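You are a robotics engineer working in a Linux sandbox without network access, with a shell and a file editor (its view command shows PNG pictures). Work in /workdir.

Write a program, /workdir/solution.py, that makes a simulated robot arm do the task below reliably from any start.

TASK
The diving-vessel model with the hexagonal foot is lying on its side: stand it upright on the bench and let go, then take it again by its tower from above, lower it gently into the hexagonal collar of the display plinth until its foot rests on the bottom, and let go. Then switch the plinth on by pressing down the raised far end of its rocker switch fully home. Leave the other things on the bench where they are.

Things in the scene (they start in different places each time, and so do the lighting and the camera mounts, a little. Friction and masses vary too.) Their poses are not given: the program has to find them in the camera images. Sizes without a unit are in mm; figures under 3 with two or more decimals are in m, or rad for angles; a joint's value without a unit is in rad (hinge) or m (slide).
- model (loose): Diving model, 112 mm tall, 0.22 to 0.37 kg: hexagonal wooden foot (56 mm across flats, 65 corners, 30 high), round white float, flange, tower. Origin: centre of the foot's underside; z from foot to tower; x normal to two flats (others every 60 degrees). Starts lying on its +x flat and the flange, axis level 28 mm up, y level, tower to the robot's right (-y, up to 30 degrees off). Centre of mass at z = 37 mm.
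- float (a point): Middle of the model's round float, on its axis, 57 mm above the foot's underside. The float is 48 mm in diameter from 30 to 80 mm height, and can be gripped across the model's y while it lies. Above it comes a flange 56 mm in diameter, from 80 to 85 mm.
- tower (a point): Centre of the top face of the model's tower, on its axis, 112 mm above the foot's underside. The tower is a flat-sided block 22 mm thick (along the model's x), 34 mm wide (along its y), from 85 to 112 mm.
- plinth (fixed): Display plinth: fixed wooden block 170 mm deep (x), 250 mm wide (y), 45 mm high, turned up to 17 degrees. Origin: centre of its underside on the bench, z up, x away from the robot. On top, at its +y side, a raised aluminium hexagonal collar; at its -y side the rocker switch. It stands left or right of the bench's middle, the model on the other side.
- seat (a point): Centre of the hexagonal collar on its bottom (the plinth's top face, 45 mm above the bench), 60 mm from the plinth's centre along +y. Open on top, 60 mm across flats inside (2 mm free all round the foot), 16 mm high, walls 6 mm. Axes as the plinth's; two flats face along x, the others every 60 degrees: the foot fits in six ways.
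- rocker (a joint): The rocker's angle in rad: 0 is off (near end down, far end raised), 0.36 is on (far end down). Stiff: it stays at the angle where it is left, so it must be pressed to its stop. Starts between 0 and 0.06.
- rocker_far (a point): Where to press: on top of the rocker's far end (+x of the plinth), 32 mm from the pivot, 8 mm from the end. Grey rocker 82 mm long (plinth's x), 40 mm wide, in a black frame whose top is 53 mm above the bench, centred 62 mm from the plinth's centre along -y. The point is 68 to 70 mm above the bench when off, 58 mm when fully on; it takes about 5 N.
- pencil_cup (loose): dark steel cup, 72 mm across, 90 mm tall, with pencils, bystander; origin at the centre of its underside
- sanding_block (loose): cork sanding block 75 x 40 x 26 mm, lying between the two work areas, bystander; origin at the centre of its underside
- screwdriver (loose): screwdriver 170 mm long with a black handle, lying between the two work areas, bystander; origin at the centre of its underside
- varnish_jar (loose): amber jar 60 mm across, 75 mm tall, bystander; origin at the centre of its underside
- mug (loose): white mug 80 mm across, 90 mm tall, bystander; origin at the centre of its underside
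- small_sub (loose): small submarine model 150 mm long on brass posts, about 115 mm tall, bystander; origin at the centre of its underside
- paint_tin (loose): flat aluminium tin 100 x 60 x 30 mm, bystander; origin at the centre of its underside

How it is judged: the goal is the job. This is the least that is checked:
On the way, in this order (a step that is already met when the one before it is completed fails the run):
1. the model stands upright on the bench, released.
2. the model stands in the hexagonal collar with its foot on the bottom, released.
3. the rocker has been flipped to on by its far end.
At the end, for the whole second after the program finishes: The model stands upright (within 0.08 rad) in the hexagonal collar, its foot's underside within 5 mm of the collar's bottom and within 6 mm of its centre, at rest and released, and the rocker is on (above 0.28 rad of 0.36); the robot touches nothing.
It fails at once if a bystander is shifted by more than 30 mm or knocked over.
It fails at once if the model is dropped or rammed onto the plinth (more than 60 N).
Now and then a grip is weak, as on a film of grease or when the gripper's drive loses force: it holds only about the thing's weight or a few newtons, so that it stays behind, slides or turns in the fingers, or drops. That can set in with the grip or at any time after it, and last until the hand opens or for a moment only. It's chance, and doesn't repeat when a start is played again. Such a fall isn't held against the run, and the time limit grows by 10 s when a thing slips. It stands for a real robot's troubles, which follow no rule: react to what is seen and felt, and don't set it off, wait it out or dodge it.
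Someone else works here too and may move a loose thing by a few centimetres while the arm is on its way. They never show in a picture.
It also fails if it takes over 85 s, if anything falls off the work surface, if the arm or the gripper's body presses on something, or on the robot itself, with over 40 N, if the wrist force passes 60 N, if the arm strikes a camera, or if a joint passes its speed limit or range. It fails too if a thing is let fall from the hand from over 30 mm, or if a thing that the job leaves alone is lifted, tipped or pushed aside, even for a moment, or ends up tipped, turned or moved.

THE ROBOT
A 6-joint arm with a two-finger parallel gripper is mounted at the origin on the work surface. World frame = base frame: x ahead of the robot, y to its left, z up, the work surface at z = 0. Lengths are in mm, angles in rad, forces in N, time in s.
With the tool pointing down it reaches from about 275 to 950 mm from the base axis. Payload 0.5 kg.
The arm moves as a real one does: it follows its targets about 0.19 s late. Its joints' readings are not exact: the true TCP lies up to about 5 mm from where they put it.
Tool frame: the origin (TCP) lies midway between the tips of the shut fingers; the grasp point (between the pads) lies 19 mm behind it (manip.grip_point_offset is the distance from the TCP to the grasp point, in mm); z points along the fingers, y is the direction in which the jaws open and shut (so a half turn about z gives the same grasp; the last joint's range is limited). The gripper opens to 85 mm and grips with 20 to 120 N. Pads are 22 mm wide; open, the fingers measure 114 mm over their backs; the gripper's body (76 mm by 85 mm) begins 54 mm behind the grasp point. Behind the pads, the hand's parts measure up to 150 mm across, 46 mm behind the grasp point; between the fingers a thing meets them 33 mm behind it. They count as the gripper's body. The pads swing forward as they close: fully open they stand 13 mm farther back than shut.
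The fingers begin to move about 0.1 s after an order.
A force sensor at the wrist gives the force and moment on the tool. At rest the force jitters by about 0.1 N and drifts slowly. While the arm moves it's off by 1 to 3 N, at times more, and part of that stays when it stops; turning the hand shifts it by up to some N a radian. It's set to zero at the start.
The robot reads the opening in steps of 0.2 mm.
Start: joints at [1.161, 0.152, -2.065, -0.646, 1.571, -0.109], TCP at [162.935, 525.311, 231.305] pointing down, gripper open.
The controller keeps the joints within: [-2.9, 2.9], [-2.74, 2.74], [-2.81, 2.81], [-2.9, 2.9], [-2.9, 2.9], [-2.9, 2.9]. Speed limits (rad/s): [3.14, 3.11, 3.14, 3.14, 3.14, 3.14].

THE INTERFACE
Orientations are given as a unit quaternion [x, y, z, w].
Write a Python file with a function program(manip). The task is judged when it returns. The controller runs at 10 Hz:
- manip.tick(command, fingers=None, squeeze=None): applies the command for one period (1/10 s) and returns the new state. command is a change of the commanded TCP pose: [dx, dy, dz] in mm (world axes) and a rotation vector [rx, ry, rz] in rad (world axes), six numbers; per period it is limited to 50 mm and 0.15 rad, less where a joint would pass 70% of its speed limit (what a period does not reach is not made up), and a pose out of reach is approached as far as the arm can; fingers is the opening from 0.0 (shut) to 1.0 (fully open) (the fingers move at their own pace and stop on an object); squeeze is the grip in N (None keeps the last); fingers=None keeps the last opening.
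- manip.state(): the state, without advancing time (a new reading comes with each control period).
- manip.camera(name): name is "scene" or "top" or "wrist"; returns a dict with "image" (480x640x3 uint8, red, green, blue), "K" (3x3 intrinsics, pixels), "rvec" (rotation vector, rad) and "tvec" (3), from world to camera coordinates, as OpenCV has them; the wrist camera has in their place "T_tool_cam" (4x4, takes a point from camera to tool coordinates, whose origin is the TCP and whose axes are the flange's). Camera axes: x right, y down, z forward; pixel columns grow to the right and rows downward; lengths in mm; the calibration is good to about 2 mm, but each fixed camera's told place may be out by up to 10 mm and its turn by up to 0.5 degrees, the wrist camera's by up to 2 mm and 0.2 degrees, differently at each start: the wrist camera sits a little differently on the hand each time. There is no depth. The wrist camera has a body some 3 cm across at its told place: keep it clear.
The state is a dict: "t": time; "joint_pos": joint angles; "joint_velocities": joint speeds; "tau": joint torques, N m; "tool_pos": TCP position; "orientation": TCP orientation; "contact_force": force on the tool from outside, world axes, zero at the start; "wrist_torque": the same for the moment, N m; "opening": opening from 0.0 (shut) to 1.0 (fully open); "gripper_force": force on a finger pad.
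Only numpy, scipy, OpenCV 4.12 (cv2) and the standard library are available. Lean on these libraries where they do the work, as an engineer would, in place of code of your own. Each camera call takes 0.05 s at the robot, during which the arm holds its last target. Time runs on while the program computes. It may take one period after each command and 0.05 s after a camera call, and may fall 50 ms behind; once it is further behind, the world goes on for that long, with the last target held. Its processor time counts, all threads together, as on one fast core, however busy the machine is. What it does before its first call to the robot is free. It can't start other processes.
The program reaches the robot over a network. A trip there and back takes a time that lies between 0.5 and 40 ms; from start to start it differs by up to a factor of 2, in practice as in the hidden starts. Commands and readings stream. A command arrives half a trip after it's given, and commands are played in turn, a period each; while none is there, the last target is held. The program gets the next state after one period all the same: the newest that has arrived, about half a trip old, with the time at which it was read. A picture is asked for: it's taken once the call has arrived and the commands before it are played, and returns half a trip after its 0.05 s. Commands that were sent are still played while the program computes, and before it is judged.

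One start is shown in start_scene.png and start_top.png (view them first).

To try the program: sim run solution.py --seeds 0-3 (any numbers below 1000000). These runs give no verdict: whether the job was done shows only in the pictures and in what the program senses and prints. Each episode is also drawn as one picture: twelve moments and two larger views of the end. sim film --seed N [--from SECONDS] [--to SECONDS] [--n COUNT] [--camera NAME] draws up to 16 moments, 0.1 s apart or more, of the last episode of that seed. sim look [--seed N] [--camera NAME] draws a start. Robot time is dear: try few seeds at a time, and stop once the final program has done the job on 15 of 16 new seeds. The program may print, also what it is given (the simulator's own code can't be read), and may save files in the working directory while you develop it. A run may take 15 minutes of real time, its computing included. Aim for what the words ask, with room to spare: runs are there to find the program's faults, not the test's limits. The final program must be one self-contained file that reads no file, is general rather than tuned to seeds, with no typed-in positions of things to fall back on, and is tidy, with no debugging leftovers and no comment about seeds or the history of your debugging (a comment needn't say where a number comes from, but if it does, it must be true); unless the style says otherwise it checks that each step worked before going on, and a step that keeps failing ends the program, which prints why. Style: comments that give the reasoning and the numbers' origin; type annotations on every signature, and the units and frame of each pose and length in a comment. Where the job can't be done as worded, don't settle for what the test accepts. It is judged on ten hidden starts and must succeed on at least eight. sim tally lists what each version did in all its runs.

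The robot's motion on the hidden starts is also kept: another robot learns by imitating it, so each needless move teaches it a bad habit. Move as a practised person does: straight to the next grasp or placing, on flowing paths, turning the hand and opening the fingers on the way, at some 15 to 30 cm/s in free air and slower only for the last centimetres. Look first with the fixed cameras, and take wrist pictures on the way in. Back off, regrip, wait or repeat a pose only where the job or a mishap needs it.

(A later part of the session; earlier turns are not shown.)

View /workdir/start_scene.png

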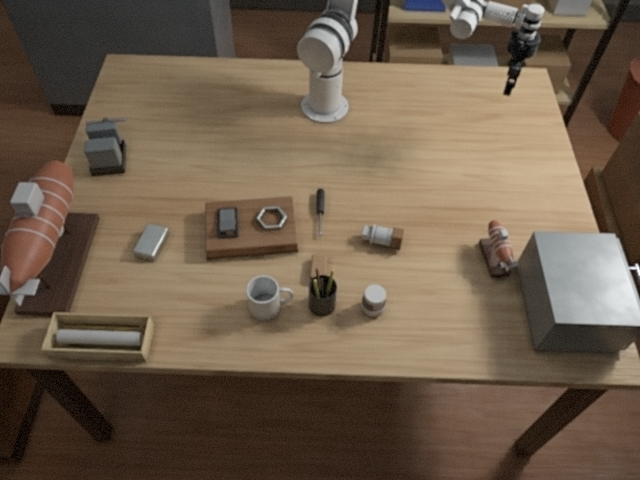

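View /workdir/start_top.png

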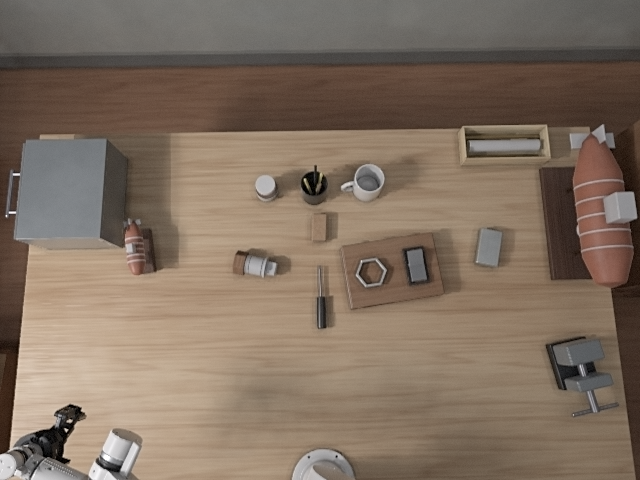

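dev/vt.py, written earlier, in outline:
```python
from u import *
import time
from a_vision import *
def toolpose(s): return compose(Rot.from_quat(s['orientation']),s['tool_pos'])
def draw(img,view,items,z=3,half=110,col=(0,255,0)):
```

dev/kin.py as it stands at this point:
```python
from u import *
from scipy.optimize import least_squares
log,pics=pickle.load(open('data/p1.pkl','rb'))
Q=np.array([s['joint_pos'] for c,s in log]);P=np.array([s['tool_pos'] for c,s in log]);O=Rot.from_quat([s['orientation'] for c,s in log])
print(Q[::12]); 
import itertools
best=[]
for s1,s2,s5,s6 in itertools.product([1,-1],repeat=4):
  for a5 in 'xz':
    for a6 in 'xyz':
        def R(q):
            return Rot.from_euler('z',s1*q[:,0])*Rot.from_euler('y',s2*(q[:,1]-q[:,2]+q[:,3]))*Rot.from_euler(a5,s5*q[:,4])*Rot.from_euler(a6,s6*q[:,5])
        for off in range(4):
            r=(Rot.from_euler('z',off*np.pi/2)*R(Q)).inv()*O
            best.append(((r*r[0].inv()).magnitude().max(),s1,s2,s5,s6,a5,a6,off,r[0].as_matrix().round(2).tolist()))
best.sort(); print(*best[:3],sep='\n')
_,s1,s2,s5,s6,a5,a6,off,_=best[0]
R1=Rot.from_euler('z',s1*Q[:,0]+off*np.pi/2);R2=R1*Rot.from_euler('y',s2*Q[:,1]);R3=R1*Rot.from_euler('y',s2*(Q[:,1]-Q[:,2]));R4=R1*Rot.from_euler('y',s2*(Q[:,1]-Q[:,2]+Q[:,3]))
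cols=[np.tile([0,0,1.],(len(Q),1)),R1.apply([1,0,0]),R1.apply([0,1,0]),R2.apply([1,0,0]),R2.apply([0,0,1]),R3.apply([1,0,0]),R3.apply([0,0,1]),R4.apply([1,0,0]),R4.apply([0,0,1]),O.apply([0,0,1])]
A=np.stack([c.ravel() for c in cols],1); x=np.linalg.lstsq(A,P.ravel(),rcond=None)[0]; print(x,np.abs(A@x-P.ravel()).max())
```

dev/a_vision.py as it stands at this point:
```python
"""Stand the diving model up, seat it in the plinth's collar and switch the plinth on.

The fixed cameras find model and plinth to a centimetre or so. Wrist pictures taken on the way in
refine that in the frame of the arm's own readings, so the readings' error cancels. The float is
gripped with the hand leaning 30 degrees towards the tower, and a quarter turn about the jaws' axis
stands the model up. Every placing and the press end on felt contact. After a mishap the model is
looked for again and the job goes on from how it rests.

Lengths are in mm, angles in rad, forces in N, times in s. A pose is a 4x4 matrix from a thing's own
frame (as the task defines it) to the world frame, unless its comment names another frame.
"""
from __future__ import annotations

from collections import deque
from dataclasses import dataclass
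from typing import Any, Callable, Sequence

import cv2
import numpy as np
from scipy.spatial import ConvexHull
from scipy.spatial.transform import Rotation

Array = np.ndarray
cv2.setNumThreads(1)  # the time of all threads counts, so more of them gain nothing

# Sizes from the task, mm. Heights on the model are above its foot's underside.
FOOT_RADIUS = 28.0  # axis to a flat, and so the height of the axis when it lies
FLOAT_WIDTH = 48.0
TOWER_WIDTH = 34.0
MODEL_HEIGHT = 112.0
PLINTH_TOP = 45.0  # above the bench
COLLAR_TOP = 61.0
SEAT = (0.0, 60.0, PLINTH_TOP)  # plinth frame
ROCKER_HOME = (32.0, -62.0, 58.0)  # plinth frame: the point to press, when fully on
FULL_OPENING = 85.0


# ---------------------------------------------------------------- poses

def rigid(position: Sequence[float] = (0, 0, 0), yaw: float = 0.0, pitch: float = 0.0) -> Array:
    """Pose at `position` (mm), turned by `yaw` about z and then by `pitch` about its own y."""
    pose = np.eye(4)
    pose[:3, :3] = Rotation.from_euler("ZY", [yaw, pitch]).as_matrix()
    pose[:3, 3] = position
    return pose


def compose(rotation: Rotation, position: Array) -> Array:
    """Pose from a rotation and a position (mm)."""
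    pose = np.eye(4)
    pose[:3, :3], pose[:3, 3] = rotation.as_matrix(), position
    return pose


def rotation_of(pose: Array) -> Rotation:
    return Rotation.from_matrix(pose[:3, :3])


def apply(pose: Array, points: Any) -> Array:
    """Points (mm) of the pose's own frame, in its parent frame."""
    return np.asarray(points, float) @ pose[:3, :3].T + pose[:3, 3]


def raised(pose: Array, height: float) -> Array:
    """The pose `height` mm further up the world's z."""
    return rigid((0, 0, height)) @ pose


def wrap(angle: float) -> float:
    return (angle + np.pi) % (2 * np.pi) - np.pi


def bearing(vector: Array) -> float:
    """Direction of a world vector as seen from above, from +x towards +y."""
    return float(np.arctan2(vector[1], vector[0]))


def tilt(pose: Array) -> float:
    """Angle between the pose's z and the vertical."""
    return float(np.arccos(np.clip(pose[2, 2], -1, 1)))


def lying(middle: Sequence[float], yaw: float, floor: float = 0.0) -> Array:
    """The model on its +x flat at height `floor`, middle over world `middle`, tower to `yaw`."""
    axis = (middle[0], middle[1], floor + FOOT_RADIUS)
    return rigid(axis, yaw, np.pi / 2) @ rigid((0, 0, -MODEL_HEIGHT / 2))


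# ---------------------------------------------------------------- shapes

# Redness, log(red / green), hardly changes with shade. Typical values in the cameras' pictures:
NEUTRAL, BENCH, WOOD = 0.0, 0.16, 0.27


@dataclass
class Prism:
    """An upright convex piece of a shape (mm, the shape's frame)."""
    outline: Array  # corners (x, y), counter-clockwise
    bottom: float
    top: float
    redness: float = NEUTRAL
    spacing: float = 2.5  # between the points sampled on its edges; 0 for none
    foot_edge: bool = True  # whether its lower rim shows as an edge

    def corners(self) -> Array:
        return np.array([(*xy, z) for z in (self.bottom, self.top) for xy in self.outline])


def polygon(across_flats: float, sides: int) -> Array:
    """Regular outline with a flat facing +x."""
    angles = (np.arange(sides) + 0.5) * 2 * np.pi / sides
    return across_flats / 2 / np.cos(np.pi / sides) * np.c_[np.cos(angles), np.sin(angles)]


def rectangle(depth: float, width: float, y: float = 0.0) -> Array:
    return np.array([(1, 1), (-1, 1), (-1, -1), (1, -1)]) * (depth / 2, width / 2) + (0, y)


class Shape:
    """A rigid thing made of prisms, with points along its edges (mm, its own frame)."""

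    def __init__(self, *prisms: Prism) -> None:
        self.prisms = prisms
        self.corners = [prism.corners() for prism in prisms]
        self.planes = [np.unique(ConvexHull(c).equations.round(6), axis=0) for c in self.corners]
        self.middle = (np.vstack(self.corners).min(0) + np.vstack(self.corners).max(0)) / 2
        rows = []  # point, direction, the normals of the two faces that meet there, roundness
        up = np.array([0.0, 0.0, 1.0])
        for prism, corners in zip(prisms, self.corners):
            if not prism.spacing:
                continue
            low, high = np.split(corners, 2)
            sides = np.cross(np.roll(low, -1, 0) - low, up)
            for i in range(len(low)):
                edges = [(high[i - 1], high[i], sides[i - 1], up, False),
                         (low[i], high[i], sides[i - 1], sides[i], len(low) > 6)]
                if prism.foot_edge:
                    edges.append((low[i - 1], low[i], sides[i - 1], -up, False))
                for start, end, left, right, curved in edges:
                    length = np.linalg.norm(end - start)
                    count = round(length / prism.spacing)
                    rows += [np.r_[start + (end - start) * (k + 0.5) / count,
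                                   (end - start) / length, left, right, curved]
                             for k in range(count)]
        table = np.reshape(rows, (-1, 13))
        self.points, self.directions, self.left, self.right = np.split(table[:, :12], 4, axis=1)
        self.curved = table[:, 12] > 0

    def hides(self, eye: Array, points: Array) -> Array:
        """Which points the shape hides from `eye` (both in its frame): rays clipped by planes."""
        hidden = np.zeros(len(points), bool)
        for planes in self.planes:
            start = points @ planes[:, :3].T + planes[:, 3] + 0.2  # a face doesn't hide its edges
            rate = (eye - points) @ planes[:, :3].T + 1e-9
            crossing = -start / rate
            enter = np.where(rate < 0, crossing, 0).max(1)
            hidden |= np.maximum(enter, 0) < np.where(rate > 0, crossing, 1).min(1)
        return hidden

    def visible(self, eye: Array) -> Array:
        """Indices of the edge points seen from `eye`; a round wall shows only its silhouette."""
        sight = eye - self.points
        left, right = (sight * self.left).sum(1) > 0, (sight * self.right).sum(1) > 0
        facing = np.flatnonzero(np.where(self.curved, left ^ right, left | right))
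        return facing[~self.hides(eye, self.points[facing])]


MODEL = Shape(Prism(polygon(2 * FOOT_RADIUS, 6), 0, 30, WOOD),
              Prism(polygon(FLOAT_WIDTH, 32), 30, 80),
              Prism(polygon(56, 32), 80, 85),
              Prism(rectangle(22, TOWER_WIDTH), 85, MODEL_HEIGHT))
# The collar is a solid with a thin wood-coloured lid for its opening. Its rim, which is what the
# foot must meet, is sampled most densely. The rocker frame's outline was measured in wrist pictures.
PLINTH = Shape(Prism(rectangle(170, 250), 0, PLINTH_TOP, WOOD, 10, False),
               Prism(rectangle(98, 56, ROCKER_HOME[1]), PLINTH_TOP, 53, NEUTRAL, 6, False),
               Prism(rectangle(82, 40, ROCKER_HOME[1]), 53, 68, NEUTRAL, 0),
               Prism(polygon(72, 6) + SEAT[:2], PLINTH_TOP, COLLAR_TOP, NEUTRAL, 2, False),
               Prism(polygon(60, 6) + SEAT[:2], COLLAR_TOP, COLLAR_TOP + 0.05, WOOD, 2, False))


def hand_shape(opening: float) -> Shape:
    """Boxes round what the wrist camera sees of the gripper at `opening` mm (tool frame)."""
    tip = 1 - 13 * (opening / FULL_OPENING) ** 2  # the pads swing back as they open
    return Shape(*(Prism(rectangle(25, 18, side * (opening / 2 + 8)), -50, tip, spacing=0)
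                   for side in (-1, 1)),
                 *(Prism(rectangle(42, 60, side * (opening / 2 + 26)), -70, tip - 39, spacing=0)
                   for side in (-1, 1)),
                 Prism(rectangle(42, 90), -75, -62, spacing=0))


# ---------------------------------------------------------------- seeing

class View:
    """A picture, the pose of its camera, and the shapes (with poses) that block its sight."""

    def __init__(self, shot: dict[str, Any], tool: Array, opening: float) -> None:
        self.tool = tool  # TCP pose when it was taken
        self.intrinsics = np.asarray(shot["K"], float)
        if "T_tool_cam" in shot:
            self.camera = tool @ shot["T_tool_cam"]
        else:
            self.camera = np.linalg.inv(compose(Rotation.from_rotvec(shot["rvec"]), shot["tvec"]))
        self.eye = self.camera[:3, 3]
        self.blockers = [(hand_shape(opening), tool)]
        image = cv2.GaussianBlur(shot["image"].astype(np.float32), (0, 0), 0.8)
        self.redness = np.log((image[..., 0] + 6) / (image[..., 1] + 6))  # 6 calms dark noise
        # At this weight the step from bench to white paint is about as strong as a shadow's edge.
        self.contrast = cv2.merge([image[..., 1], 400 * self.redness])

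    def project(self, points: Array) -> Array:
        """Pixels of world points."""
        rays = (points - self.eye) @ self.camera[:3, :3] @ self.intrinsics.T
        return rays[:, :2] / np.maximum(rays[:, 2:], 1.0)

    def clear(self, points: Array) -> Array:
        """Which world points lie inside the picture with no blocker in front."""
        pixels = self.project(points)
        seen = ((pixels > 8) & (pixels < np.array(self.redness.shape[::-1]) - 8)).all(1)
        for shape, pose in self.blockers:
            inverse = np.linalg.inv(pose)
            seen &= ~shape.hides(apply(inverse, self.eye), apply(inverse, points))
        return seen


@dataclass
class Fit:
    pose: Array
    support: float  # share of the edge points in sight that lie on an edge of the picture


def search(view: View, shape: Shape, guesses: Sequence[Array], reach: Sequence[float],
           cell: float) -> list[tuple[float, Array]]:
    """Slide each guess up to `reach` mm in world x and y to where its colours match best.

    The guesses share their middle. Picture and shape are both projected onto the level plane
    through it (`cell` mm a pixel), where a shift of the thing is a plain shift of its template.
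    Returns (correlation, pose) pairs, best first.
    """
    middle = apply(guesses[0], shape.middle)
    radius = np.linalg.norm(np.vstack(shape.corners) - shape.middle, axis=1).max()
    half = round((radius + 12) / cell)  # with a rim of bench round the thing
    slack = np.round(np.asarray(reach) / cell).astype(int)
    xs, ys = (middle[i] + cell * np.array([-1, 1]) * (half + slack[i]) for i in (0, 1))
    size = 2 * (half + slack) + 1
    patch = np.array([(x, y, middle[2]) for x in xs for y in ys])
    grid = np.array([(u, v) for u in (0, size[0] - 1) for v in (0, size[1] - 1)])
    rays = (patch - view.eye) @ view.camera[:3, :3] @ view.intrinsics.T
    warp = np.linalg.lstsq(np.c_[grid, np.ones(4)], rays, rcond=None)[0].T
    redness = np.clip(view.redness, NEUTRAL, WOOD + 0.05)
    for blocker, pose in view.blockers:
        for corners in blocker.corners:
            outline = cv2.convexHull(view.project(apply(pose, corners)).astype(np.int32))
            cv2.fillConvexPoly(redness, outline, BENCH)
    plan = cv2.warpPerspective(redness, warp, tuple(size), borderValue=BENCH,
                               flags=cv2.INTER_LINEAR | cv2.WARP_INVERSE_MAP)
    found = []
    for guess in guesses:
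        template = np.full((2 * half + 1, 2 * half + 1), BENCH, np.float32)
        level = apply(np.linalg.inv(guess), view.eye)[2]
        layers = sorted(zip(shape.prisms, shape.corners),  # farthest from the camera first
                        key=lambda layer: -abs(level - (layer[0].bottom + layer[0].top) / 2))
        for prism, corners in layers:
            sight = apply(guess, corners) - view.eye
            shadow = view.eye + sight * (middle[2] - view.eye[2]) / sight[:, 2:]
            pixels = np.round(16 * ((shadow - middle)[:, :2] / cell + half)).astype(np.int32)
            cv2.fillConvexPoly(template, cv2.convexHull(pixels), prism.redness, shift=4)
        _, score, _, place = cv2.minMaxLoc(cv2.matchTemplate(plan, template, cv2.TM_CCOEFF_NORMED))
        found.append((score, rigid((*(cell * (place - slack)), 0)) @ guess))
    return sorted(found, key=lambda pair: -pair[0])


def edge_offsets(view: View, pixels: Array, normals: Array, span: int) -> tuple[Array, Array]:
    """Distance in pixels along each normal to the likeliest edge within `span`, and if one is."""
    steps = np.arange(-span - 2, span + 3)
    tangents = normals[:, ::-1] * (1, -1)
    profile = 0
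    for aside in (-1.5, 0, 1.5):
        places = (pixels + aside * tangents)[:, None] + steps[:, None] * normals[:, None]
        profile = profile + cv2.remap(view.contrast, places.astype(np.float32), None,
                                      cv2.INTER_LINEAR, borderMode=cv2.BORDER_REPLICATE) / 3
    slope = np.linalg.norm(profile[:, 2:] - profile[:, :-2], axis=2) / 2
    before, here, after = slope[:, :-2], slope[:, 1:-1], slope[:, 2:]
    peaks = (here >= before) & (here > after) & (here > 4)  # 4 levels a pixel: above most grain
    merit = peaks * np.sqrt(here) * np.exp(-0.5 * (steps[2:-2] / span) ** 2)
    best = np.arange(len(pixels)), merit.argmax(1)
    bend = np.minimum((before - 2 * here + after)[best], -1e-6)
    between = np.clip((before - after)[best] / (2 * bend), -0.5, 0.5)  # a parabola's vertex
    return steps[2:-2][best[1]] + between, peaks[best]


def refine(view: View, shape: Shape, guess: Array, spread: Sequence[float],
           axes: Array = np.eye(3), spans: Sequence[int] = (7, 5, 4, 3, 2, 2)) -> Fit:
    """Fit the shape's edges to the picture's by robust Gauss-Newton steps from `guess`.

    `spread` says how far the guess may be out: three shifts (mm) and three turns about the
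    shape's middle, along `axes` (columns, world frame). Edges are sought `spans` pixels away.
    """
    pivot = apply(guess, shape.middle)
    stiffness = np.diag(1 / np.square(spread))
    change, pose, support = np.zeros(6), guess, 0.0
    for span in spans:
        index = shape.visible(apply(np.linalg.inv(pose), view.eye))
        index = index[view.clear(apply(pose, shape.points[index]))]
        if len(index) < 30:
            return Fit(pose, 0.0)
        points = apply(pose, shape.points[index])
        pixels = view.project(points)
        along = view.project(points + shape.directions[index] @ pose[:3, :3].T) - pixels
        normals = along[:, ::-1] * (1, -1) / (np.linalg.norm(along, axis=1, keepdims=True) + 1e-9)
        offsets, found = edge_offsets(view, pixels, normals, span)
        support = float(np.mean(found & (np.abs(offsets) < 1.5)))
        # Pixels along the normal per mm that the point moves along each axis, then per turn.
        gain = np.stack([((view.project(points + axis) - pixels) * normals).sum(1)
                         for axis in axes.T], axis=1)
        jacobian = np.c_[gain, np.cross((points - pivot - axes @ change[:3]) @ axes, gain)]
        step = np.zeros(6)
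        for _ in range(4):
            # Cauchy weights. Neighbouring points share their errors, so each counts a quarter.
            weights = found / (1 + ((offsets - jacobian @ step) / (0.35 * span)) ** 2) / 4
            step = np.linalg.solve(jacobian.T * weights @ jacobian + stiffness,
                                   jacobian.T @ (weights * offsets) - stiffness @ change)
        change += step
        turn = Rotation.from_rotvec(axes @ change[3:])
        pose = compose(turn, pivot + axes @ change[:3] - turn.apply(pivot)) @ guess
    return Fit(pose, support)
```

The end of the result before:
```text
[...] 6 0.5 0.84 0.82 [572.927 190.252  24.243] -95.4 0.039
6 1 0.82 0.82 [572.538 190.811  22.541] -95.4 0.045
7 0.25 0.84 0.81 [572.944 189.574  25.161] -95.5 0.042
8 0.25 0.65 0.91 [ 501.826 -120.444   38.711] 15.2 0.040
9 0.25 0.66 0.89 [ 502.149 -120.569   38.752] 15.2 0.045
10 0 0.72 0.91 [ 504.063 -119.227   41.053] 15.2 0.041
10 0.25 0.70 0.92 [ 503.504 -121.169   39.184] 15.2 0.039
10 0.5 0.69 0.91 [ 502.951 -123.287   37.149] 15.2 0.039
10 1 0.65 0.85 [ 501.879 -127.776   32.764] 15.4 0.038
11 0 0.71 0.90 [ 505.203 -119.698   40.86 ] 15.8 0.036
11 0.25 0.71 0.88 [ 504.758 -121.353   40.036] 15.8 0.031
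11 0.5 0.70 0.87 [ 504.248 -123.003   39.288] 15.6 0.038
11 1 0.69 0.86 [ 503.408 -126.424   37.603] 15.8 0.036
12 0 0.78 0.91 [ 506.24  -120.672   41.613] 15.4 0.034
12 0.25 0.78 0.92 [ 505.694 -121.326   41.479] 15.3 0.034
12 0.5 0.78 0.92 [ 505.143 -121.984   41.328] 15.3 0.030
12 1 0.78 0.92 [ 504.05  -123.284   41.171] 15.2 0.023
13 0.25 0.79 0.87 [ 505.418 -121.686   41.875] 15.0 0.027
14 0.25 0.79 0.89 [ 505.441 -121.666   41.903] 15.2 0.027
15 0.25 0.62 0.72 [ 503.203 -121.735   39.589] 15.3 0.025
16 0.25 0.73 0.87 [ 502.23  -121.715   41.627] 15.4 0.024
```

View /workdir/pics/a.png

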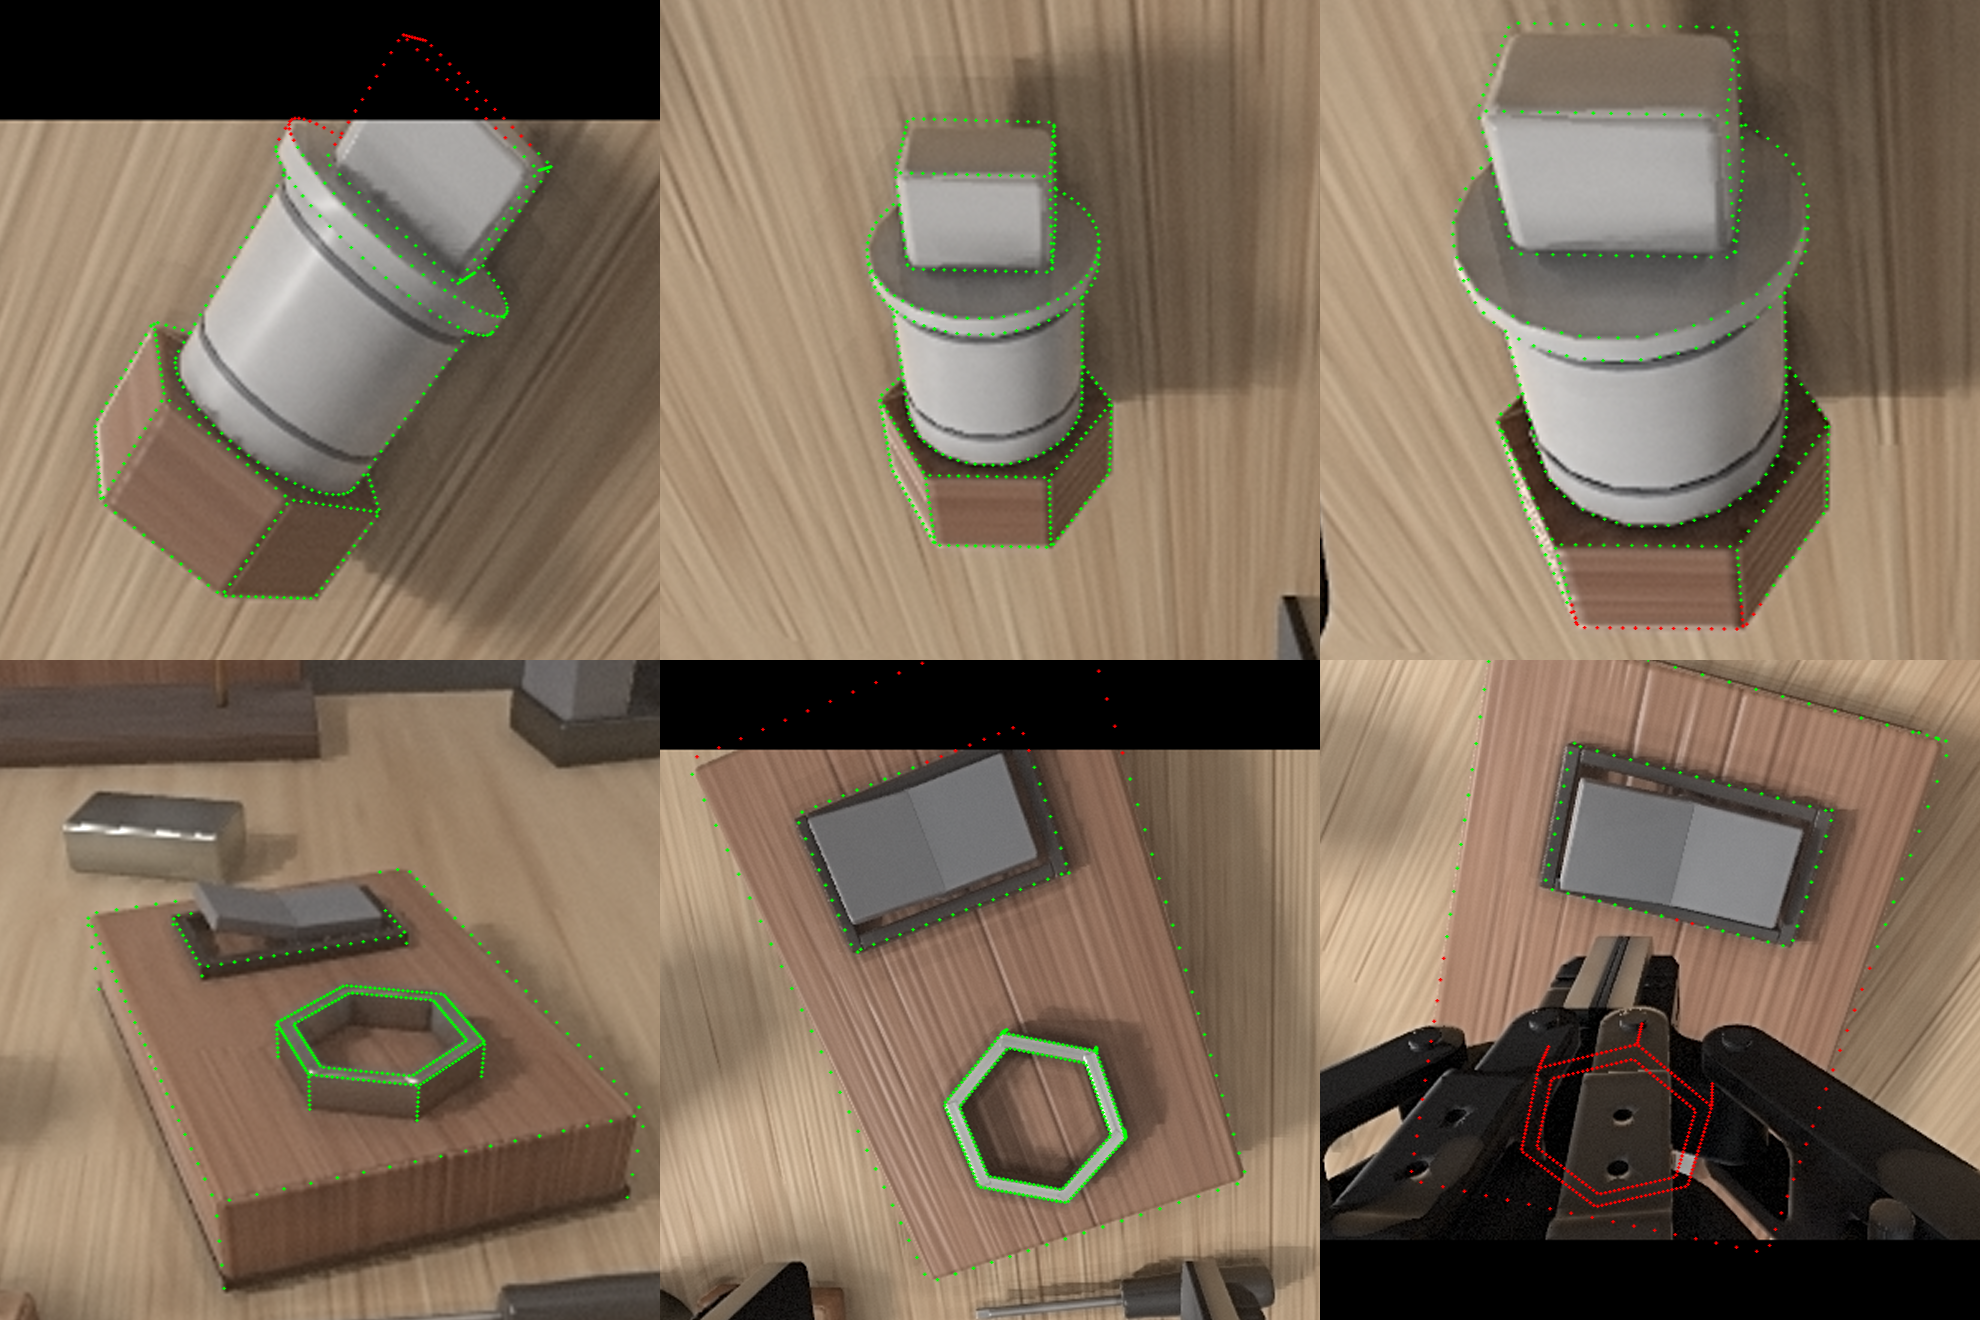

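```bash
cd /workdir; cat > dev/cal.py <<'E'
from vt import *
import a_vision as A
log,pics=pickle.load(open('data/p1.pkl','rb'))
w=[p for p in pics if p[0]=='wrist']
REST=(20,20,6,.03,.03,.2)
def run(k1,fs,fw,fd):
  S=Shape(PLINTH.prisms[0],Prism(rectangle(fw,fd,-62),45,53,0,6,False),*PLINTH.prisms[2:]); e=[];zs=[]
  for i in range(8,17):
    _,c,s0,s1,k=w[i]; u=.25
    T0,T1=toolpose(s0),toolpose(s1); T=compose(Rot.from_rotvec((rotation_of(T1)*rotation_of(T0).inv()).as_rotvec()*u)*rotation_of(T0),T0[:3,3]*(1-u)+T1[:3,3]*u)
    c=dict(c); c['K']=c['K']*[[fs,1,1],[1,fs,1],[1,1,1]]; c['image']=cv2.undistort(c['image'],c['K'],np.array([k1,0,0,0.]))
    v=View(c,T,s1['opening']*85)
    m=refine(v,S,rigid((520,-179,-3),np.radians(15.2)),REST,spans=(8,6,4,3,2,2)); pose=m.pose
    ix=S.visible(apply(np.linalg.inv(pose),v.eye)); ix=ix[v.clear(apply(pose,S.points[ix]))]; P=apply(pose,S.points[ix]); px=v.project(P)
    al=v.project(P+S.directions[ix]@pose[:3,:3].T)-px; n=al[:,::-1]*(1,-1)/np.linalg.norm(al,axis=1,keepdims=True)
    o,f=edge_offsets(v,px,n,3); e.append(np.minimum(np.abs(o[f]),2).mean()); zs.append(apply(pose,SEAT))
  return np.mean(e),np.mean(zs,0),np.std(zs,0)
for k1 in (0.02,0,-.02,-.04,-.06,-.08): print(k1,run(k1,1,98,56))
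for fw,fd in ((100,56),(102,56),(100,58),(102,58),(100,54),(104,58)): print(fw,fd,run(-.03,1,fw,fd))
for fs in (.98,.99,1,1.01,1.02): print(fs,run(-.03,fs,101,57))
E
OMP_NUM_THREADS=1 python3 dev/cal.py
```

```text
0.02 (np.float64(0.5819713914569613), array([ 503.531, -121.252,   39.356]), array([1.733, 0.279, 1.294]))
0 (np.float64(0.5708164078479596), array([ 503.799, -121.272,   40.133]), array([1.443, 0.282, 1.439]))
-0.02 (np.float64(0.5872305654919453), array([ 504.087, -121.283,   40.81 ]), array([1.345, 0.447, 1.824]))
-0.04 (np.float64(0.5905604794042354), array([ 504.316, -121.232,   41.521]), array([1.489, 0.741, 2.139]))
-0.06 (np.float64(0.6139869479862569), array([ 504.532, -121.175,   42.163]), array([1.717, 1.028, 2.392]))
-0.08 (np.float64(0.6170554732488489), array([ 504.647, -120.887,   42.563]), array([1.701, 1.163, 2.435]))
100 56 (np.float64(0.5457531558736508), array([ 504.225, -121.385,   41.1  ]), array([1.422, 0.496, 2.029]))
102 56 (np.float64(0.5843618569878917), array([ 504.261, -121.372,   40.741]), array([1.425, 0.317, 2.286]))
100 58 (np.float64(0.5854821141732726), array([ 504.264, -121.434,   40.535]), array([1.463, 0.41 , 2.261]))
102 58 (np.float64(0.5955216635933271), array([ 504.218, -121.512,   40.5  ]), array([1.445, 0.272, 2.061]))
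100 54 (np.float64(0.5600141273554547), array([ 504.245, -121.183,   41.1  ]), array([1.466, 0.468, 1.695]))
104 58 (np.float64(0.6340226126620659), array([ 504.174, -121.508,   40.477]), array([1.445, 0.232, 2.215]))
0.98 (np.float64(0.577638554602694), array([ 504.771, -120.519,   45.79 ]), array([1.923, 2.699, 2.399]))
0.99 (np.float64(0.5687530282318596), array([ 504.517, -121.021,   43.15 ]), array([1.593, 1.479, 2.2  ]))
1 (np.float64(0.577454165332066), array([ 504.198, -121.463,   40.634]), array([1.42 , 0.344, 2.423]))
1.01 (np.float64(0.5877665785023622), array([ 503.91 , -121.871,   38.108]), array([1.448, 0.923, 2.614]))
1.02 (np.float64(0.6020941172856578), array([ 503.593, -122.268,   35.627]), array([1.66 , 2.061, 2.821]))
```

```bash
cd /workdir; python3 - <<'E'
s=open('dev/a_vision.py').read()
s=s.replace("rectangle(98, 56, ROCKER_HOME[1])","rectangle(100, 55, ROCKER_HOME[1])")
s=s.replace("""MODEL = Shape(""","""# The tower's edges are rounded, which draws its outline in by about 0.6 mm.
MODEL = Shape(""").replace("Prism(rectangle(22, TOWER_WIDTH), 85, MODEL_HEIGHT))","Prism(rectangle(22 - 1.2, TOWER_WIDTH - 1.2), 85, MODEL_HEIGHT - 0.6))")
open('dev/a_vision.py','w').write(s)
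E
cat > dev/b_task.py <<'E'


# ---------------------------------------------------------------- moving

PERIOD = 0.1
SMOOTHING = (1, 2, 2, 2, 1)  # weights over the last five path points: rounds corners and ramps speed
TURN_RATE = 1.1  # rad/s; at 60 degrees of lean the wrist joints turn up to twice as fast
FAST, NEAR, CREEP = 280.0, 110.0, 12.0  # mm/s: in free air, on the way in, when about to touch
BUMP = 15.0  # N; far above the sensor's error in motion, far below the limits of 40 and 60


class Mishap(Exception):
    """A step did not work; the job may go on after a new look."""


class Failure(Exception):
    """The job cannot go on."""


def heading(tool: Array) -> float:
    """Direction of the tool's x from above, read off the jaws' axis, which stays about level."""
    return bearing(tool[:3, 1]) + np.pi / 2


def twist(tool: Array) -> float:
    """Heading from the direction away from the base: about minus the last joint's angle."""
    return wrap(heading(tool) - bearing(tool[:3, 3]))


def pointing_down(position: Sequence[float], yaw: float) -> Array:
    """TCP pose at world `position` with the fingers down and the tool's x towards `yaw`."""
    return rigid(position, yaw) @ np.diag([1.0, -1.0, -1.0, 1.0])


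def least_turn(options: Sequence[Array], tool: Array) -> Array:
    """Of equivalent TCP poses, the nearest in turn to `tool` that the last joint can reach."""
    return min(options, key=lambda pose: abs(twist(pose) - twist(tool))
               + 10 * (abs(twist(pose)) > np.radians(145)))  # its range ends at 166 degrees


class Arm:
    """Leads the TCP along straight legs, smoothed into one flowing path, and watches the senses.

    `lead` is the point on the legs. The smoothing and the arm's own lag put the real hand about
    0.4 s behind it, so a move returns in time for the next to blend in.
    """

    def __init__(self, manip: Any) -> None:
        self.manip = manip
        self.state = manip.state()
        self.sent = self.lead = self.goal = self.pose  # TCP poses
        self.trail = deque([self.pose] * len(SMOOTHING), maxlen=len(SMOOTHING))
        self.speed = NEAR
        self.fingers = FULL_OPENING  # ordered opening, mm
        self.held_width = 0.0  # mm while something is carried
        self.force_limit = BUMP

    @property
    def pose(self) -> Array:
        return compose(Rotation.from_quat(self.state["orientation"]), self.state["tool_pos"])

    @property
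    def opening(self) -> float:
        return self.state["opening"] * FULL_OPENING

    @property
    def force(self) -> Array:
        return np.asarray(self.state["contact_force"])

    def send(self, pose: Array) -> None:
        """Command a TCP pose for one period."""
        turn = (rotation_of(pose) * rotation_of(self.sent).inv()).as_rotvec()
        self.state = self.manip.tick(np.r_[pose[:3, 3] - self.sent[:3, 3], turn],
                                     fingers=self.fingers / FULL_OPENING, squeeze=SQUEEZE)
        self.sent = pose

    def step(self) -> bool:
        """Advance one period towards the goal; True once the lead has reached it."""
        start, goal = self.lead, self.goal
        shift = goal[:3, 3] - start[:3, 3]
        # Heading and lean are blended apart, so the heading goes the way the last joint allows.
        spin = twist(goal) - twist(start) + wrap(bearing(goal[:3, 3]) - bearing(start[:3, 3]))
        lean = (rotation_of(start).inv() * rotation_of(rigid(yaw=-spin) @ goal)).as_rotvec()
        seconds = max(np.linalg.norm(shift) / self.speed,
                      np.hypot(spin, np.linalg.norm(lean)) / TURN_RATE)
        share = 1 / max(1, round(seconds / PERIOD))
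        self.lead = compose(Rotation.from_euler("z", share * spin) * rotation_of(start)
                            * Rotation.from_rotvec(share * lean), start[:3, 3] + share * shift)
        self.trail.append(self.lead)
        trail = np.array(self.trail)
        self.send(compose(Rotation.from_matrix(trail[:, :3, :3]).mean(SMOOTHING),
                          np.average(trail[:, :3, 3], axis=0, weights=SMOOTHING)))
        if self.held_width and self.opening < self.held_width - 5:
            self.halt()
            raise Mishap("the model slipped out of the grip")
        if np.linalg.norm(self.force) > self.force_limit:
            self.halt()
            raise Mishap("the hand bumped into something")
        return share == 1

    def aim(self, goal: Array, speed: float) -> None:
        self.goal, self.speed = goal, speed

    def move(self, goal: Array, speed: float) -> None:
        """Run the lead to the TCP pose `goal` at `speed` mm/s."""
        self.aim(goal, speed)
        while not self.step():
            pass

    def wait(self, done: Callable[[], bool], seconds: float) -> bool:
        """Carry on until `done`, for at most `seconds`."""
        for _ in range(round(seconds / PERIOD)):
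            if done():
                return True
            self.step()
        return done()

    def arrive(self, within: float) -> None:
        """Let the hand catch up to `within` mm of the goal."""
        self.wait(lambda: np.linalg.norm(self.pose[:3, 3] - self.goal[:3, 3]) < within, 0.8)

    def halt(self) -> None:
        """Take back the command's lead over the hand, so that it presses no further."""
        self.lead = self.goal = self.pose
        self.trail.extend([self.lead] * len(SMOOTHING))
        self.send(self.lead)

    def touch(self, goal: Array, speed: float, push: float) -> bool:
        """Go down towards `goal` until `push` N more is felt from below; False if it never is."""
        before = self.force[2]
        self.force_limit = BUMP + push
        self.aim(goal, speed)
        distance = np.linalg.norm(goal[:3, 3] - self.lead[:3, 3])
        try:
            felt = self.wait(lambda: self.force[2] - before > push, distance / speed + 0.5)
        finally:
            self.force_limit = BUMP
        self.halt()
        return felt

    def grip(self, width: float) -> None:
        """Shut the fingers on something that should be `width` mm wide."""
        self.fingers = 0.0
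        openings = deque([np.inf], maxlen=2)

        def stopped() -> bool:
            openings.append(self.opening)
            return openings[0] - openings[1] < 0.5 and self.opening < widest - 3

        widest = self.opening
        self.wait(stopped, 2.0)
        if abs(self.opening - width) > 4:
            raise Mishap(f"the fingers stopped at {self.opening:.0f} mm, not at {width:.0f}")
        self.held_width = width

    def release(self, opening: float) -> None:
        """Open to `opening` mm; returns when the pads are clear of what they held."""
        clear = min(self.opening + 12, opening - 2)
        self.fingers, self.held_width = opening, 0.0
        if not self.wait(lambda: self.opening > clear, 2.0):
            raise Failure("the fingers do not open")

    def look(self, camera: str = "wrist") -> View:
        """Take a picture, with the hand's pose interpolated to its moment, 0.05 s before the end."""
        self.state = self.manip.state()
        start, began = self.pose, self.state["t"]
        shot = self.manip.camera(camera)
        self.state = self.manip.state()
        share = np.clip(1 - 0.05 / max(self.state["t"] - began, 0.05), 0, 1)
        tool = start + share * (self.pose - start)
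        view = View(shot, compose(rotation_of(tool), tool[:3, 3]), self.opening)
        if camera == "wrist":
            self.step()  # the picture is worked on while this period plays
        return view


# ---------------------------------------------------------------- the job

SQUEEZE = 70.0  # N
# The float grip, as the TCP's pose in the model's frame. A lean of 30 degrees becomes 60 the other
# way once the model stands, which keeps the wrist off the bench and off its singular pose. At 52 mm
# the slanted pads are about 7 mm from both foot and flange. The TCP goes 15 mm past the axis: enough
# for the pads to hold the float's widest line, and the flange stays clear of the palm.
GRIP_POINT = (0.0, 0.0, 52.0)
FLOAT_GRIP = (rigid(GRIP_POINT, 0, np.radians(30 - 90)) @ pointing_down((0, 0, -15), 0))
TOWER_GRIP = pointing_down((0, 0, 91), 0)  # likewise; the tips stay 6 mm above the flange
TOWER_OPENING = 62.0  # mm: 14 free on each side of the tower
HALF_TURN = rigid(yaw=np.pi)
CARRY_HEIGHT = 92.0  # of the foot above the bench: 20 mm over the rocker, 31 over the collar
GOOD_FIT = 0.6  # least support of a fit that is trusted

# Spreads for `refine`: shifts in mm, then turns.
ON_BENCH = (20, 20, 1, 0.005, 0.005, 0.3)  # world axes, seen by a fixed camera
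AT_REST = (10, 10, 4, 0.015, 0.015, 0.2)  # world axes, seen through the arm's inexact readings
FALLEN = (10, 10, 8, 0.15, 0.15, 0.3)  # world axes; it may lean on something
IN_HAND = (3, 2, 3, 0.015, 0.06, 0.02)  # tool axes; the pads leave one turn free


def turned(pose: Array, shape: Shape, degrees: Sequence[float]) -> list[Array]:
    """The pose turned by each angle about the vertical through the shape's middle."""
    middle = apply(pose, shape.middle)
    return [rigid(middle, np.radians(angle)) @ rigid(-middle) @ pose for angle in degrees]


def best_fit(view: View, guesses: Sequence[Array], spread: Sequence[float],
             axes: Array = np.eye(3)) -> Fit:
    return max((refine(view, MODEL, guess, spread, axes) for guess in guesses),
               key=lambda fit: fit.support)


def rolls(pose: Array) -> list[Array]:
    """The model's three poses that differ only in how the tower stands to the foot's flats."""
    return [pose @ rigid(yaw=k * np.pi / 3) for k in (0, 1, -1)]


def upright(pose: Array) -> bool:
    return tilt(pose) < np.radians(37)  # it tips over at atan(28 / 37)


def float_grip(model: Array) -> Array:
    """TCP pose that takes a lying model across its float, jaws level, whichever flat is down."""
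    grip = rigid(model[:3, 3], bearing(model[:3, 2]), tilt(model)) @ FLOAT_GRIP
    # The camera rides on the tower's side, and so ends on top, unless the last joint forbids it.
    return grip if abs(twist(grip)) < np.radians(145) else grip @ HALF_TURN


class Job:
    """The three steps, and what is known of the model and the plinth."""

    def __init__(self, manip: Any) -> None:
        self.arm = Arm(manip)
        self.model, self.plinth = self.survey()
        self.in_hand = np.eye(4)  # the model's pose in the tool frame while it is held
        # Free bench to stand the model on: where it first lay, but no further out than 200 mm,
        # so that the leaning wrist stays short of the things at the bench's sides.
        x, y, _ = apply(self.model, GRIP_POINT)
        self.free_spot = np.array([x, np.clip(y, -200, 200)])

    # ------------------------------------------------------------ finding things

    def survey(self) -> tuple[Array, Array]:
        """Poses of model and plinth, averaged over the fixed cameras, whose errors are their own."""
        ahead, reach = (550, 0, 0), (220, 400)  # mm: the stretch of bench in front of the arm
        models, plinths = [], []
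        for camera in ("top", "scene"):
            view = self.arm.look(camera)
            for shape, guesses, cell, found in (
                    (MODEL, turned(lying(ahead, -np.pi / 2), MODEL, range(-30, 31, 10)), 3, models),
                    (PLINTH, turned(rigid(ahead), PLINTH, range(-15, 16, 6)), 4, plinths)):
                guess = search(view, shape, guesses, reach, cell)[0][1]
                found.append(refine(view, shape, guess, ON_BENCH, spans=(4, 3, 2)))

        def merge(name: str, fits: list[Fit]) -> Array:
            best = max(fits, key=lambda fit: fit.support)
            if best.support < GOOD_FIT:
                raise Failure(f"the fixed cameras do not show the {name}")
            places = [fit.pose[:3, 3] for fit in fits
                      if np.linalg.norm(fit.pose[:3, 3] - best.pose[:3, 3]) < 45]
            return compose(rotation_of(best.pose), np.mean(places, axis=0))

        return merge("model", models), merge("plinth", plinths)

    def sight_model(self) -> float:
        """Update the resting model from a wrist picture; returns how far it moved, in mm."""
        view = self.arm.look()
        guesses = search(view, MODEL, turned(self.model, MODEL, range(-21, 22, 7)), (64, 64), 2)
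        fit = refine(view, MODEL, guesses[0][1], AT_REST)
        if fit.support < 0.75:  # colour alone says little about a standing model's turn
            others = best_fit(view, [self.model, *(pose for _, pose in guesses[1:])], AT_REST)
            fit = max(fit, others, key=lambda each: each.support)
        if fit.support < GOOD_FIT:
            raise Mishap("the model is not where it was")
        ends = [(0, 0, 0), (0, 0, MODEL_HEIGHT)]
        moved = np.linalg.norm(apply(fit.pose, ends) - apply(self.model, ends), axis=1).max()
        self.model = fit.pose
        return float(moved)

    def sight_held(self, view: View, slips: Sequence[Array]) -> None:
        """Update the model's pose in the hand; `slips` are ways it may have gone (tool frame)."""
        axes = view.tool[:3, :3]
        fit = refine(view, MODEL, view.tool @ self.in_hand, IN_HAND, axes)
        if fit.support < 0.75:
            others = best_fit(view, [view.tool @ slip for slip in slips], IN_HAND, axes)
            fit = max(fit, others, key=lambda each: each.support)
        if fit.support < GOOD_FIT:
            raise Mishap("the model does not sit in the hand as it was gripped")
        self.in_hand = np.linalg.inv(view.tool) @ fit.pose
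        view.blockers.append((MODEL, fit.pose))

    def sight_plinth(self, view: View, slide: bool) -> bool:
        """Update the plinth from a wrist picture, after sliding it into place if `slide`."""
        guess = search(view, PLINTH, [self.plinth], (24, 24), 2)[0][1] if slide else self.plinth
        fit = refine(view, PLINTH, guess, AT_REST)
        if fit.support >= GOOD_FIT:
            self.plinth = fit.pose
        return fit.support >= GOOD_FIT

    def over_plinth(self, point: Array) -> float:
        """How far a world point is inside the plinth's outline, mm; negative outside."""
        return float(np.min((85, 125) - np.abs(apply(np.linalg.inv(self.plinth), point)[:2])))

    def find_model(self, around: Array) -> Array:
        """The model's pose after a mishap near the world point `around`, however it has landed."""
        for camera in ("wrist", "scene", "top"):
            view = self.arm.look(camera)
            reach, guesses = ((150, 150) if camera == "wrist" else (250, 250)), []
            for floor in (0.0, PLINTH_TOP):
                for pose, degrees in ((lying(around, 0, floor), range(0, 360, 10)),
                                      (rigid((*around[:2], floor)), range(0, 60, 12))):
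                    found = search(view, MODEL, turned(pose, MODEL, degrees), reach, 3)
                    guesses += [roll for _, guess in found[:2] for roll in rolls(guess)
                                if (self.over_plinth(apply(guess, MODEL.middle)) > 0) == (floor > 0)]
            if guesses:
                spread = FALLEN if camera == "wrist" else ON_BENCH
                fit = refine(view, MODEL, best_fit(view, guesses, spread).pose, spread)
                if fit.support >= GOOD_FIT:
                    return fit.pose
        raise Failure("no camera shows where the model has gone")

    def seated(self) -> bool:
        offset = apply(np.linalg.inv(self.plinth), self.model[:3, 3]) - SEAT
        return np.hypot(*offset[:2]) < 6 and abs(offset[2]) < 5 and tilt(self.model) < 0.07

    # ------------------------------------------------------------ the steps

    def take(self, grip_of: Callable[[Array], Array], width: float, stops: Sequence[float]) -> None:
        """Close in along the fingers' axis, looking as the lead passes `stops` (mm out), and grip."""
        arm = self.arm

        def short_of(distance: float) -> Array:
            return grip_of(self.model) @ rigid((0, 0, -distance))

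        for stop in stops:
            arm.move(short_of(stop), NEAR)
            arm.aim(short_of(0), NEAR / 2)
            moved = self.sight_model()
        if moved > 8:  # moved at the last moment: line up anew before the fingers come alongside
            arm.move(short_of(stops[-1]), NEAR)
            arm.arrive(4)
            self.sight_model()
        arm.move(short_of(stops[-1] / 2), NEAR)
        arm.move(short_of(0), NEAR / 2)
        arm.arrive(3)
        arm.grip(width)
        self.in_hand = np.linalg.inv(arm.pose) @ self.model

    def stand_up(self) -> None:
        """Take the lying model by its float, turn it upright just above the bench and let go."""
        arm = self.arm
        arm.fingers = FULL_OPENING
        arm.move(float_grip(self.model) @ rigid((0, 0, -150)), FAST)
        self.take(float_grip, FLOAT_WIDTH, (105, 55))

        # Turning, the foot's edge swings hypot(52, 28) = 59 mm below the grip point.
        point = apply(self.model, GRIP_POINT)
        nearby = np.linalg.norm(point[:2] - self.free_spot) < 90 and self.over_plinth(point) < -90
        spot = (point[0], np.clip(point[1], -200, 200)) if nearby else self.free_spot
        height = 12.0 if nearby else CARRY_HEIGHT  # of the grip point, above where it ends
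        arm.move(raised(arm.lead, GRIP_POINT[2] + height - 4 - point[2]), NEAR)
        # The hand ends pointing 75 to 90 degrees off the direction from the base: nearer to that
        # direction the arm's fourth joint would dip towards the bench, further off the wrist would
        # lean out over the things at the back.
        yaw, outward = bearing(self.model[:3, 2]), bearing(spot)
        across = wrap(yaw - outward)
        yaw_end = outward + np.sign(across) * np.clip(abs(across), np.radians(75), np.radians(90))
        level = rigid(self.model[:3, 3], yaw, tilt(self.model))
        held = np.linalg.inv(level) @ arm.pose  # TCP in the frame of the model, roll left out
        held = np.linalg.inv(self.in_hand @ np.linalg.inv(self.model) @ level)
        arm.move(rigid((*spot, height + 8), yaw_end) @ held, FAST)

        # In a weak grip the heavy foot swings down about the jaws' axis and the float slides.
        pivot = apply(self.in_hand, GRIP_POINT)
        self.sight_held(arm.look(), [
            rigid(pivot, 0, np.radians(angle)) @ rigid(-pivot) @ self.in_hand @ rigid((0, 0, -slide))
            for angle in range(-70, 71, 10) for slide in (0, 7)])
        model = arm.goal @ self.in_hand
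        righting = Rotation.align_vectors([(0, 0, 1)], [model[:3, 2]])[0]
        stand = compose(righting * rotation_of(model), (*spot, 0)) @ np.linalg.inv(self.in_hand)
        arm.move(raised(stand, height + 8), NEAR)
        arm.move(raised(stand, 12), NEAR)
        arm.move(raised(stand, 5), NEAR / 3)
        arm.touch(raised(stand, -9), CREEP, 5)
        self.model = arm.pose @ self.in_hand
        arm.release(FULL_OPENING)
        # Out along the fingers and up: the start of the swing over the tower.
        arm.move(raised(arm.lead @ rigid((0, 0, -25)), 20), NEAR)

    def seat(self) -> None:
        """Take the standing model by its tower, carry it over and lower it into the collar."""
        arm = self.arm
        start = arm.lead

        def tower_grip(model: Array) -> Array:
            return least_turn([model @ TOWER_GRIP, model @ TOWER_GRIP @ HALF_TURN], start)

        arm.move(tower_grip(self.model) @ rigid((0, 0, -60)), FAST)
        arm.fingers = TOWER_OPENING
        self.take(tower_grip, TOWER_WIDTH, (35,))
        gripped = self.in_hand

        def above_seat(height: float) -> Array:
            """TCP pose with the foot lined up with the collar, `height` mm above its bottom."""
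            return raised(least_turn([self.plinth @ rigid(SEAT, k * np.pi / 3)
                                      @ np.linalg.inv(self.in_hand) for k in range(6)], arm.lead),
                          height)

        # Straight up past the low things on the bench, and at full height well before the plinth.
        lifted, over = arm.lead, above_seat(CARRY_HEIGHT - PLINTH_TOP)
        room = np.clip(-self.over_plinth(self.model[:3, 3]) - 70, 0, 80)
        way = over[:2, 3] - lifted[:2, 3]
        arm.move(raised(lifted, CARRY_HEIGHT - room / 2 - self.model[2, 3]), 1.5 * NEAR)
        if room:
            ramp = (*(way * room / np.linalg.norm(way)), CARRY_HEIGHT - self.model[2, 3])
            arm.move(rigid(ramp) @ lifted, 0.8 * FAST)
        arm.move(over, 0.8 * FAST)

        slips = [rigid((0, 0, slide)) @ gripped for slide in range(0, 21, 4)]
        rim = COLLAR_TOP - PLINTH_TOP
        view = arm.look()
        self.sight_held(view, slips)
        self.sight_plinth(view, slide=True)
        for attempt in range(3):
            for gap in (14, 6):
                arm.move(above_seat(rim + gap), NEAR / 2)
                arm.arrive(8 if gap > 6 else 2)
                view = arm.look()
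                self.sight_held(view, slips)
                if not self.sight_plinth(view, slide=gap > 6):
                    raise Mishap("the wrist camera does not make out the collar")
            arm.move(above_seat(rim + 3), 2 * CREEP)
            felt = (arm.touch(above_seat(-5), CREEP, 5))
            self.model = arm.pose @ self.in_hand
            if not felt or self.seated():
                break
            print("the foot met the collar's rim; lining up again")
        else:
            raise Mishap("the foot does not go into the collar")
        arm.release(TOWER_OPENING)

        # Up past the tower's top and off towards the rocker, with a look back at the model.
        arm.move(raised(arm.lead, 40), NEAR)
        arm.move(rigid((*(0.3 * (self.press_pose() - arm.lead)[:2, 3]), 8)) @ arm.lead, 1.5 * NEAR)
        arm.aim(raised(self.press_pose(), 55), 1.5 * NEAR)
        self.sight_model()
        if not self.seated():
            raise Mishap("the model does not stand on the collar's bottom")

    def press_pose(self) -> Array:
        """TCP pose with the rocker pressed home, the fingertips' narrow way along the rocker."""
        return least_turn([self.plinth @ pointing_down(ROCKER_HOME, side * np.pi / 2)
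                           for side in (-1, 1)], self.arm.lead)

    def switch_on(self) -> None:
        """Press the rocker's far end with the shut fingers until its stop is felt."""
        arm = self.arm
        arm.fingers = 0.0
        for _ in range(3):
            home = self.press_pose()
            arm.move(raised(home, 55), 1.5 * NEAR)
            arm.move(raised(home, 20), NEAR)
            arm.move(raised(home, 14), NEAR / 3)
            felt = arm.touch(raised(home, -8), CREEP, 13)
            short = arm.pose[2, 3] - home[2, 3]
            arm.force_limit = 2 * BUMP
            arm.move(raised(home, 55), NEAR)
            arm.arrive(3)
            if felt and abs(short) < 5:
                return
            print(f"the press ended {short:.1f} mm above the rocker's stop; looking again")
            self.sight_plinth(arm.look(), slide=True)
        raise Failure("the rocker does not go home")

    def recover(self) -> None:
        """Set down what may still be held, rise clear, and find the model again."""
        arm = self.arm
        carrying = arm.fingers == 0.0
        arm.held_width, arm.force_limit = 0.0, 3 * BUMP
        arm.halt()
        if carrying:
            arm.wait(lambda: arm.opening < 15, 0.6)
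            if arm.opening >= 15:
                arm.touch(raised(arm.lead, 22 - arm.lead[2, 3]), 2 * CREEP, 6)
                arm.release(FULL_OPENING)
        around = arm.pose[:3, 3] if carrying else apply(self.model, MODEL.middle)
        arm.force_limit = 3 * BUMP
        arm.move(raised(arm.lead @ rigid((0, 0, -30)), 30), NEAR)
        arm.fingers, arm.force_limit = FULL_OPENING, BUMP
        arm.move(pointing_down((*around[:2], 220), heading(arm.lead)), FAST)
        arm.arrive(3)
        self.model = self.find_model(around)

    def run(self) -> None:
        for _ in range(6):
            try:
                if not upright(self.model):
                    self.stand_up()
                if not self.seated():
                    self.seat()
                break
            except Mishap as mishap:
                print(f"{self.arm.state['t']:.1f} s: {mishap}")
                self.recover()
        else:
            raise Failure("six tries did not get the model into the collar")
        self.switch_on()


def program(manip: Any) -> None:
    try:
        Job(manip).run()
        print("done: the model is in the collar and the rocker is on")
    except (Failure, Mishap) as reason:
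        print(f"stopped: {reason}")
E
cat > dev/c_debug.py <<'E'


import pickle as _pk, os as _os, time as _tm
_LOG={'ticks':[],'shots':[],'fits':[]}
class _Rec:
    def __init__(s,m): s.m=m
    def state(s): return s.m.state()
    def tick(s,c,fingers=None,squeeze=None):
        if _HOOK: fingers=_HOOK(s,fingers)
        st=s.m.tick(c,fingers=fingers,squeeze=squeeze); _LOG['ticks'].append((np.array(c),fingers,st)); return st
    def camera(s,n):
        c=s.m.camera(n); _LOG['shots'].append((n,c,s.m.state())); return c
_HOOK=None
_refine=refine
def refine(view,shape,guess,spread,*a,**k):
    f=_refine(view,shape,guess,spread,*a,**k)
    _LOG['fits'].append((len(_LOG['shots'])-1,'M' if shape is MODEL else 'P',view.tool,guess,f.pose,f.support)); return f
def _trace(cls,name,fmt):
    o=getattr(cls,name)
    def w(self,*a,**k):
        r=o(self,*a,**k); arm=self if cls is Arm else self.arm
        print('%5.1f %s'%(arm.state['t'],name),fmt(self,r,a)); return r
    setattr(cls,name,w)
def _p(T,pt=(0,0,0)): return '%s tilt %.1f'%(apply(T,pt).round(1),np.degrees(tilt(T)))
def _s(): return ' n=%d sup %.2f'%(lambda l:(len(l),max(l)))([f[5] for f in _LOG['fits'] if f[:2]==_LOG['fits'][-1][:2]])
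_trace(Job,'sight_model',lambda j,r,a:_p(j.model,GRIP_POINT)+' moved %.1f'%r+_s())
_trace(Job,'sight_held',lambda j,r,a:'%s %s'%(j.in_hand[:3,3].round(1),j.in_hand[:3,2].round(3))+_s())
_trace(Job,'sight_plinth',lambda j,r,a:_p(j.plinth,SEAT)+' yaw %.1f'%np.degrees(bearing(j.plinth[:3,0]))+_s())
_trace(Job,'find_model',lambda j,r,a:_p(r,GRIP_POINT)+_s())
_trace(Arm,'touch',lambda m,r,a:'%s %s above goal %.1f F %s'%(r,m.pose[:3,3].round(1),m.pose[2,3]-a[0][2,3],m.force.round(1)))
_trace(Arm,'grip',lambda m,r,a:'%.1f gf %.0f F %s'%(m.opening,m.state['gripper_force'],m.force.round(1)))
_program=program
def program(manip):
    np.set_printoptions(suppress=True)
    tag='%05d'%(abs(manip.state()['tau'].sum()*1e7)%1e5); print('tag',tag)
    r=_Rec(manip)
    try: _program(r)
    finally:
        if _FINAL:
            r.camera('wrist')
        _pk.dump(_LOG,open(f'data/r_{tag}.pkl','wb'))
_FINAL=True
E
cat > dev/mk.sh <<'E'
cd /workdir; cat dev/a_vision.py dev/b_task.py > solution.py; cat solution.py dev/c_debug.py > dev/run.py
E
sh dev/mk.sh; python3 -c "
from solution import *
np.set_printoptions(precision=3,suppress=True)
print(float_grip(lying((560,190),-np.pi/2)))"
```

```text
[[  0.     -1.     -0.    560.   ]
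 [ -0.866  -0.      0.5   201.5  ]
 [ -0.5     0.     -0.866  15.01 ]
 [  0.      0.      0.      1.   ]]
```

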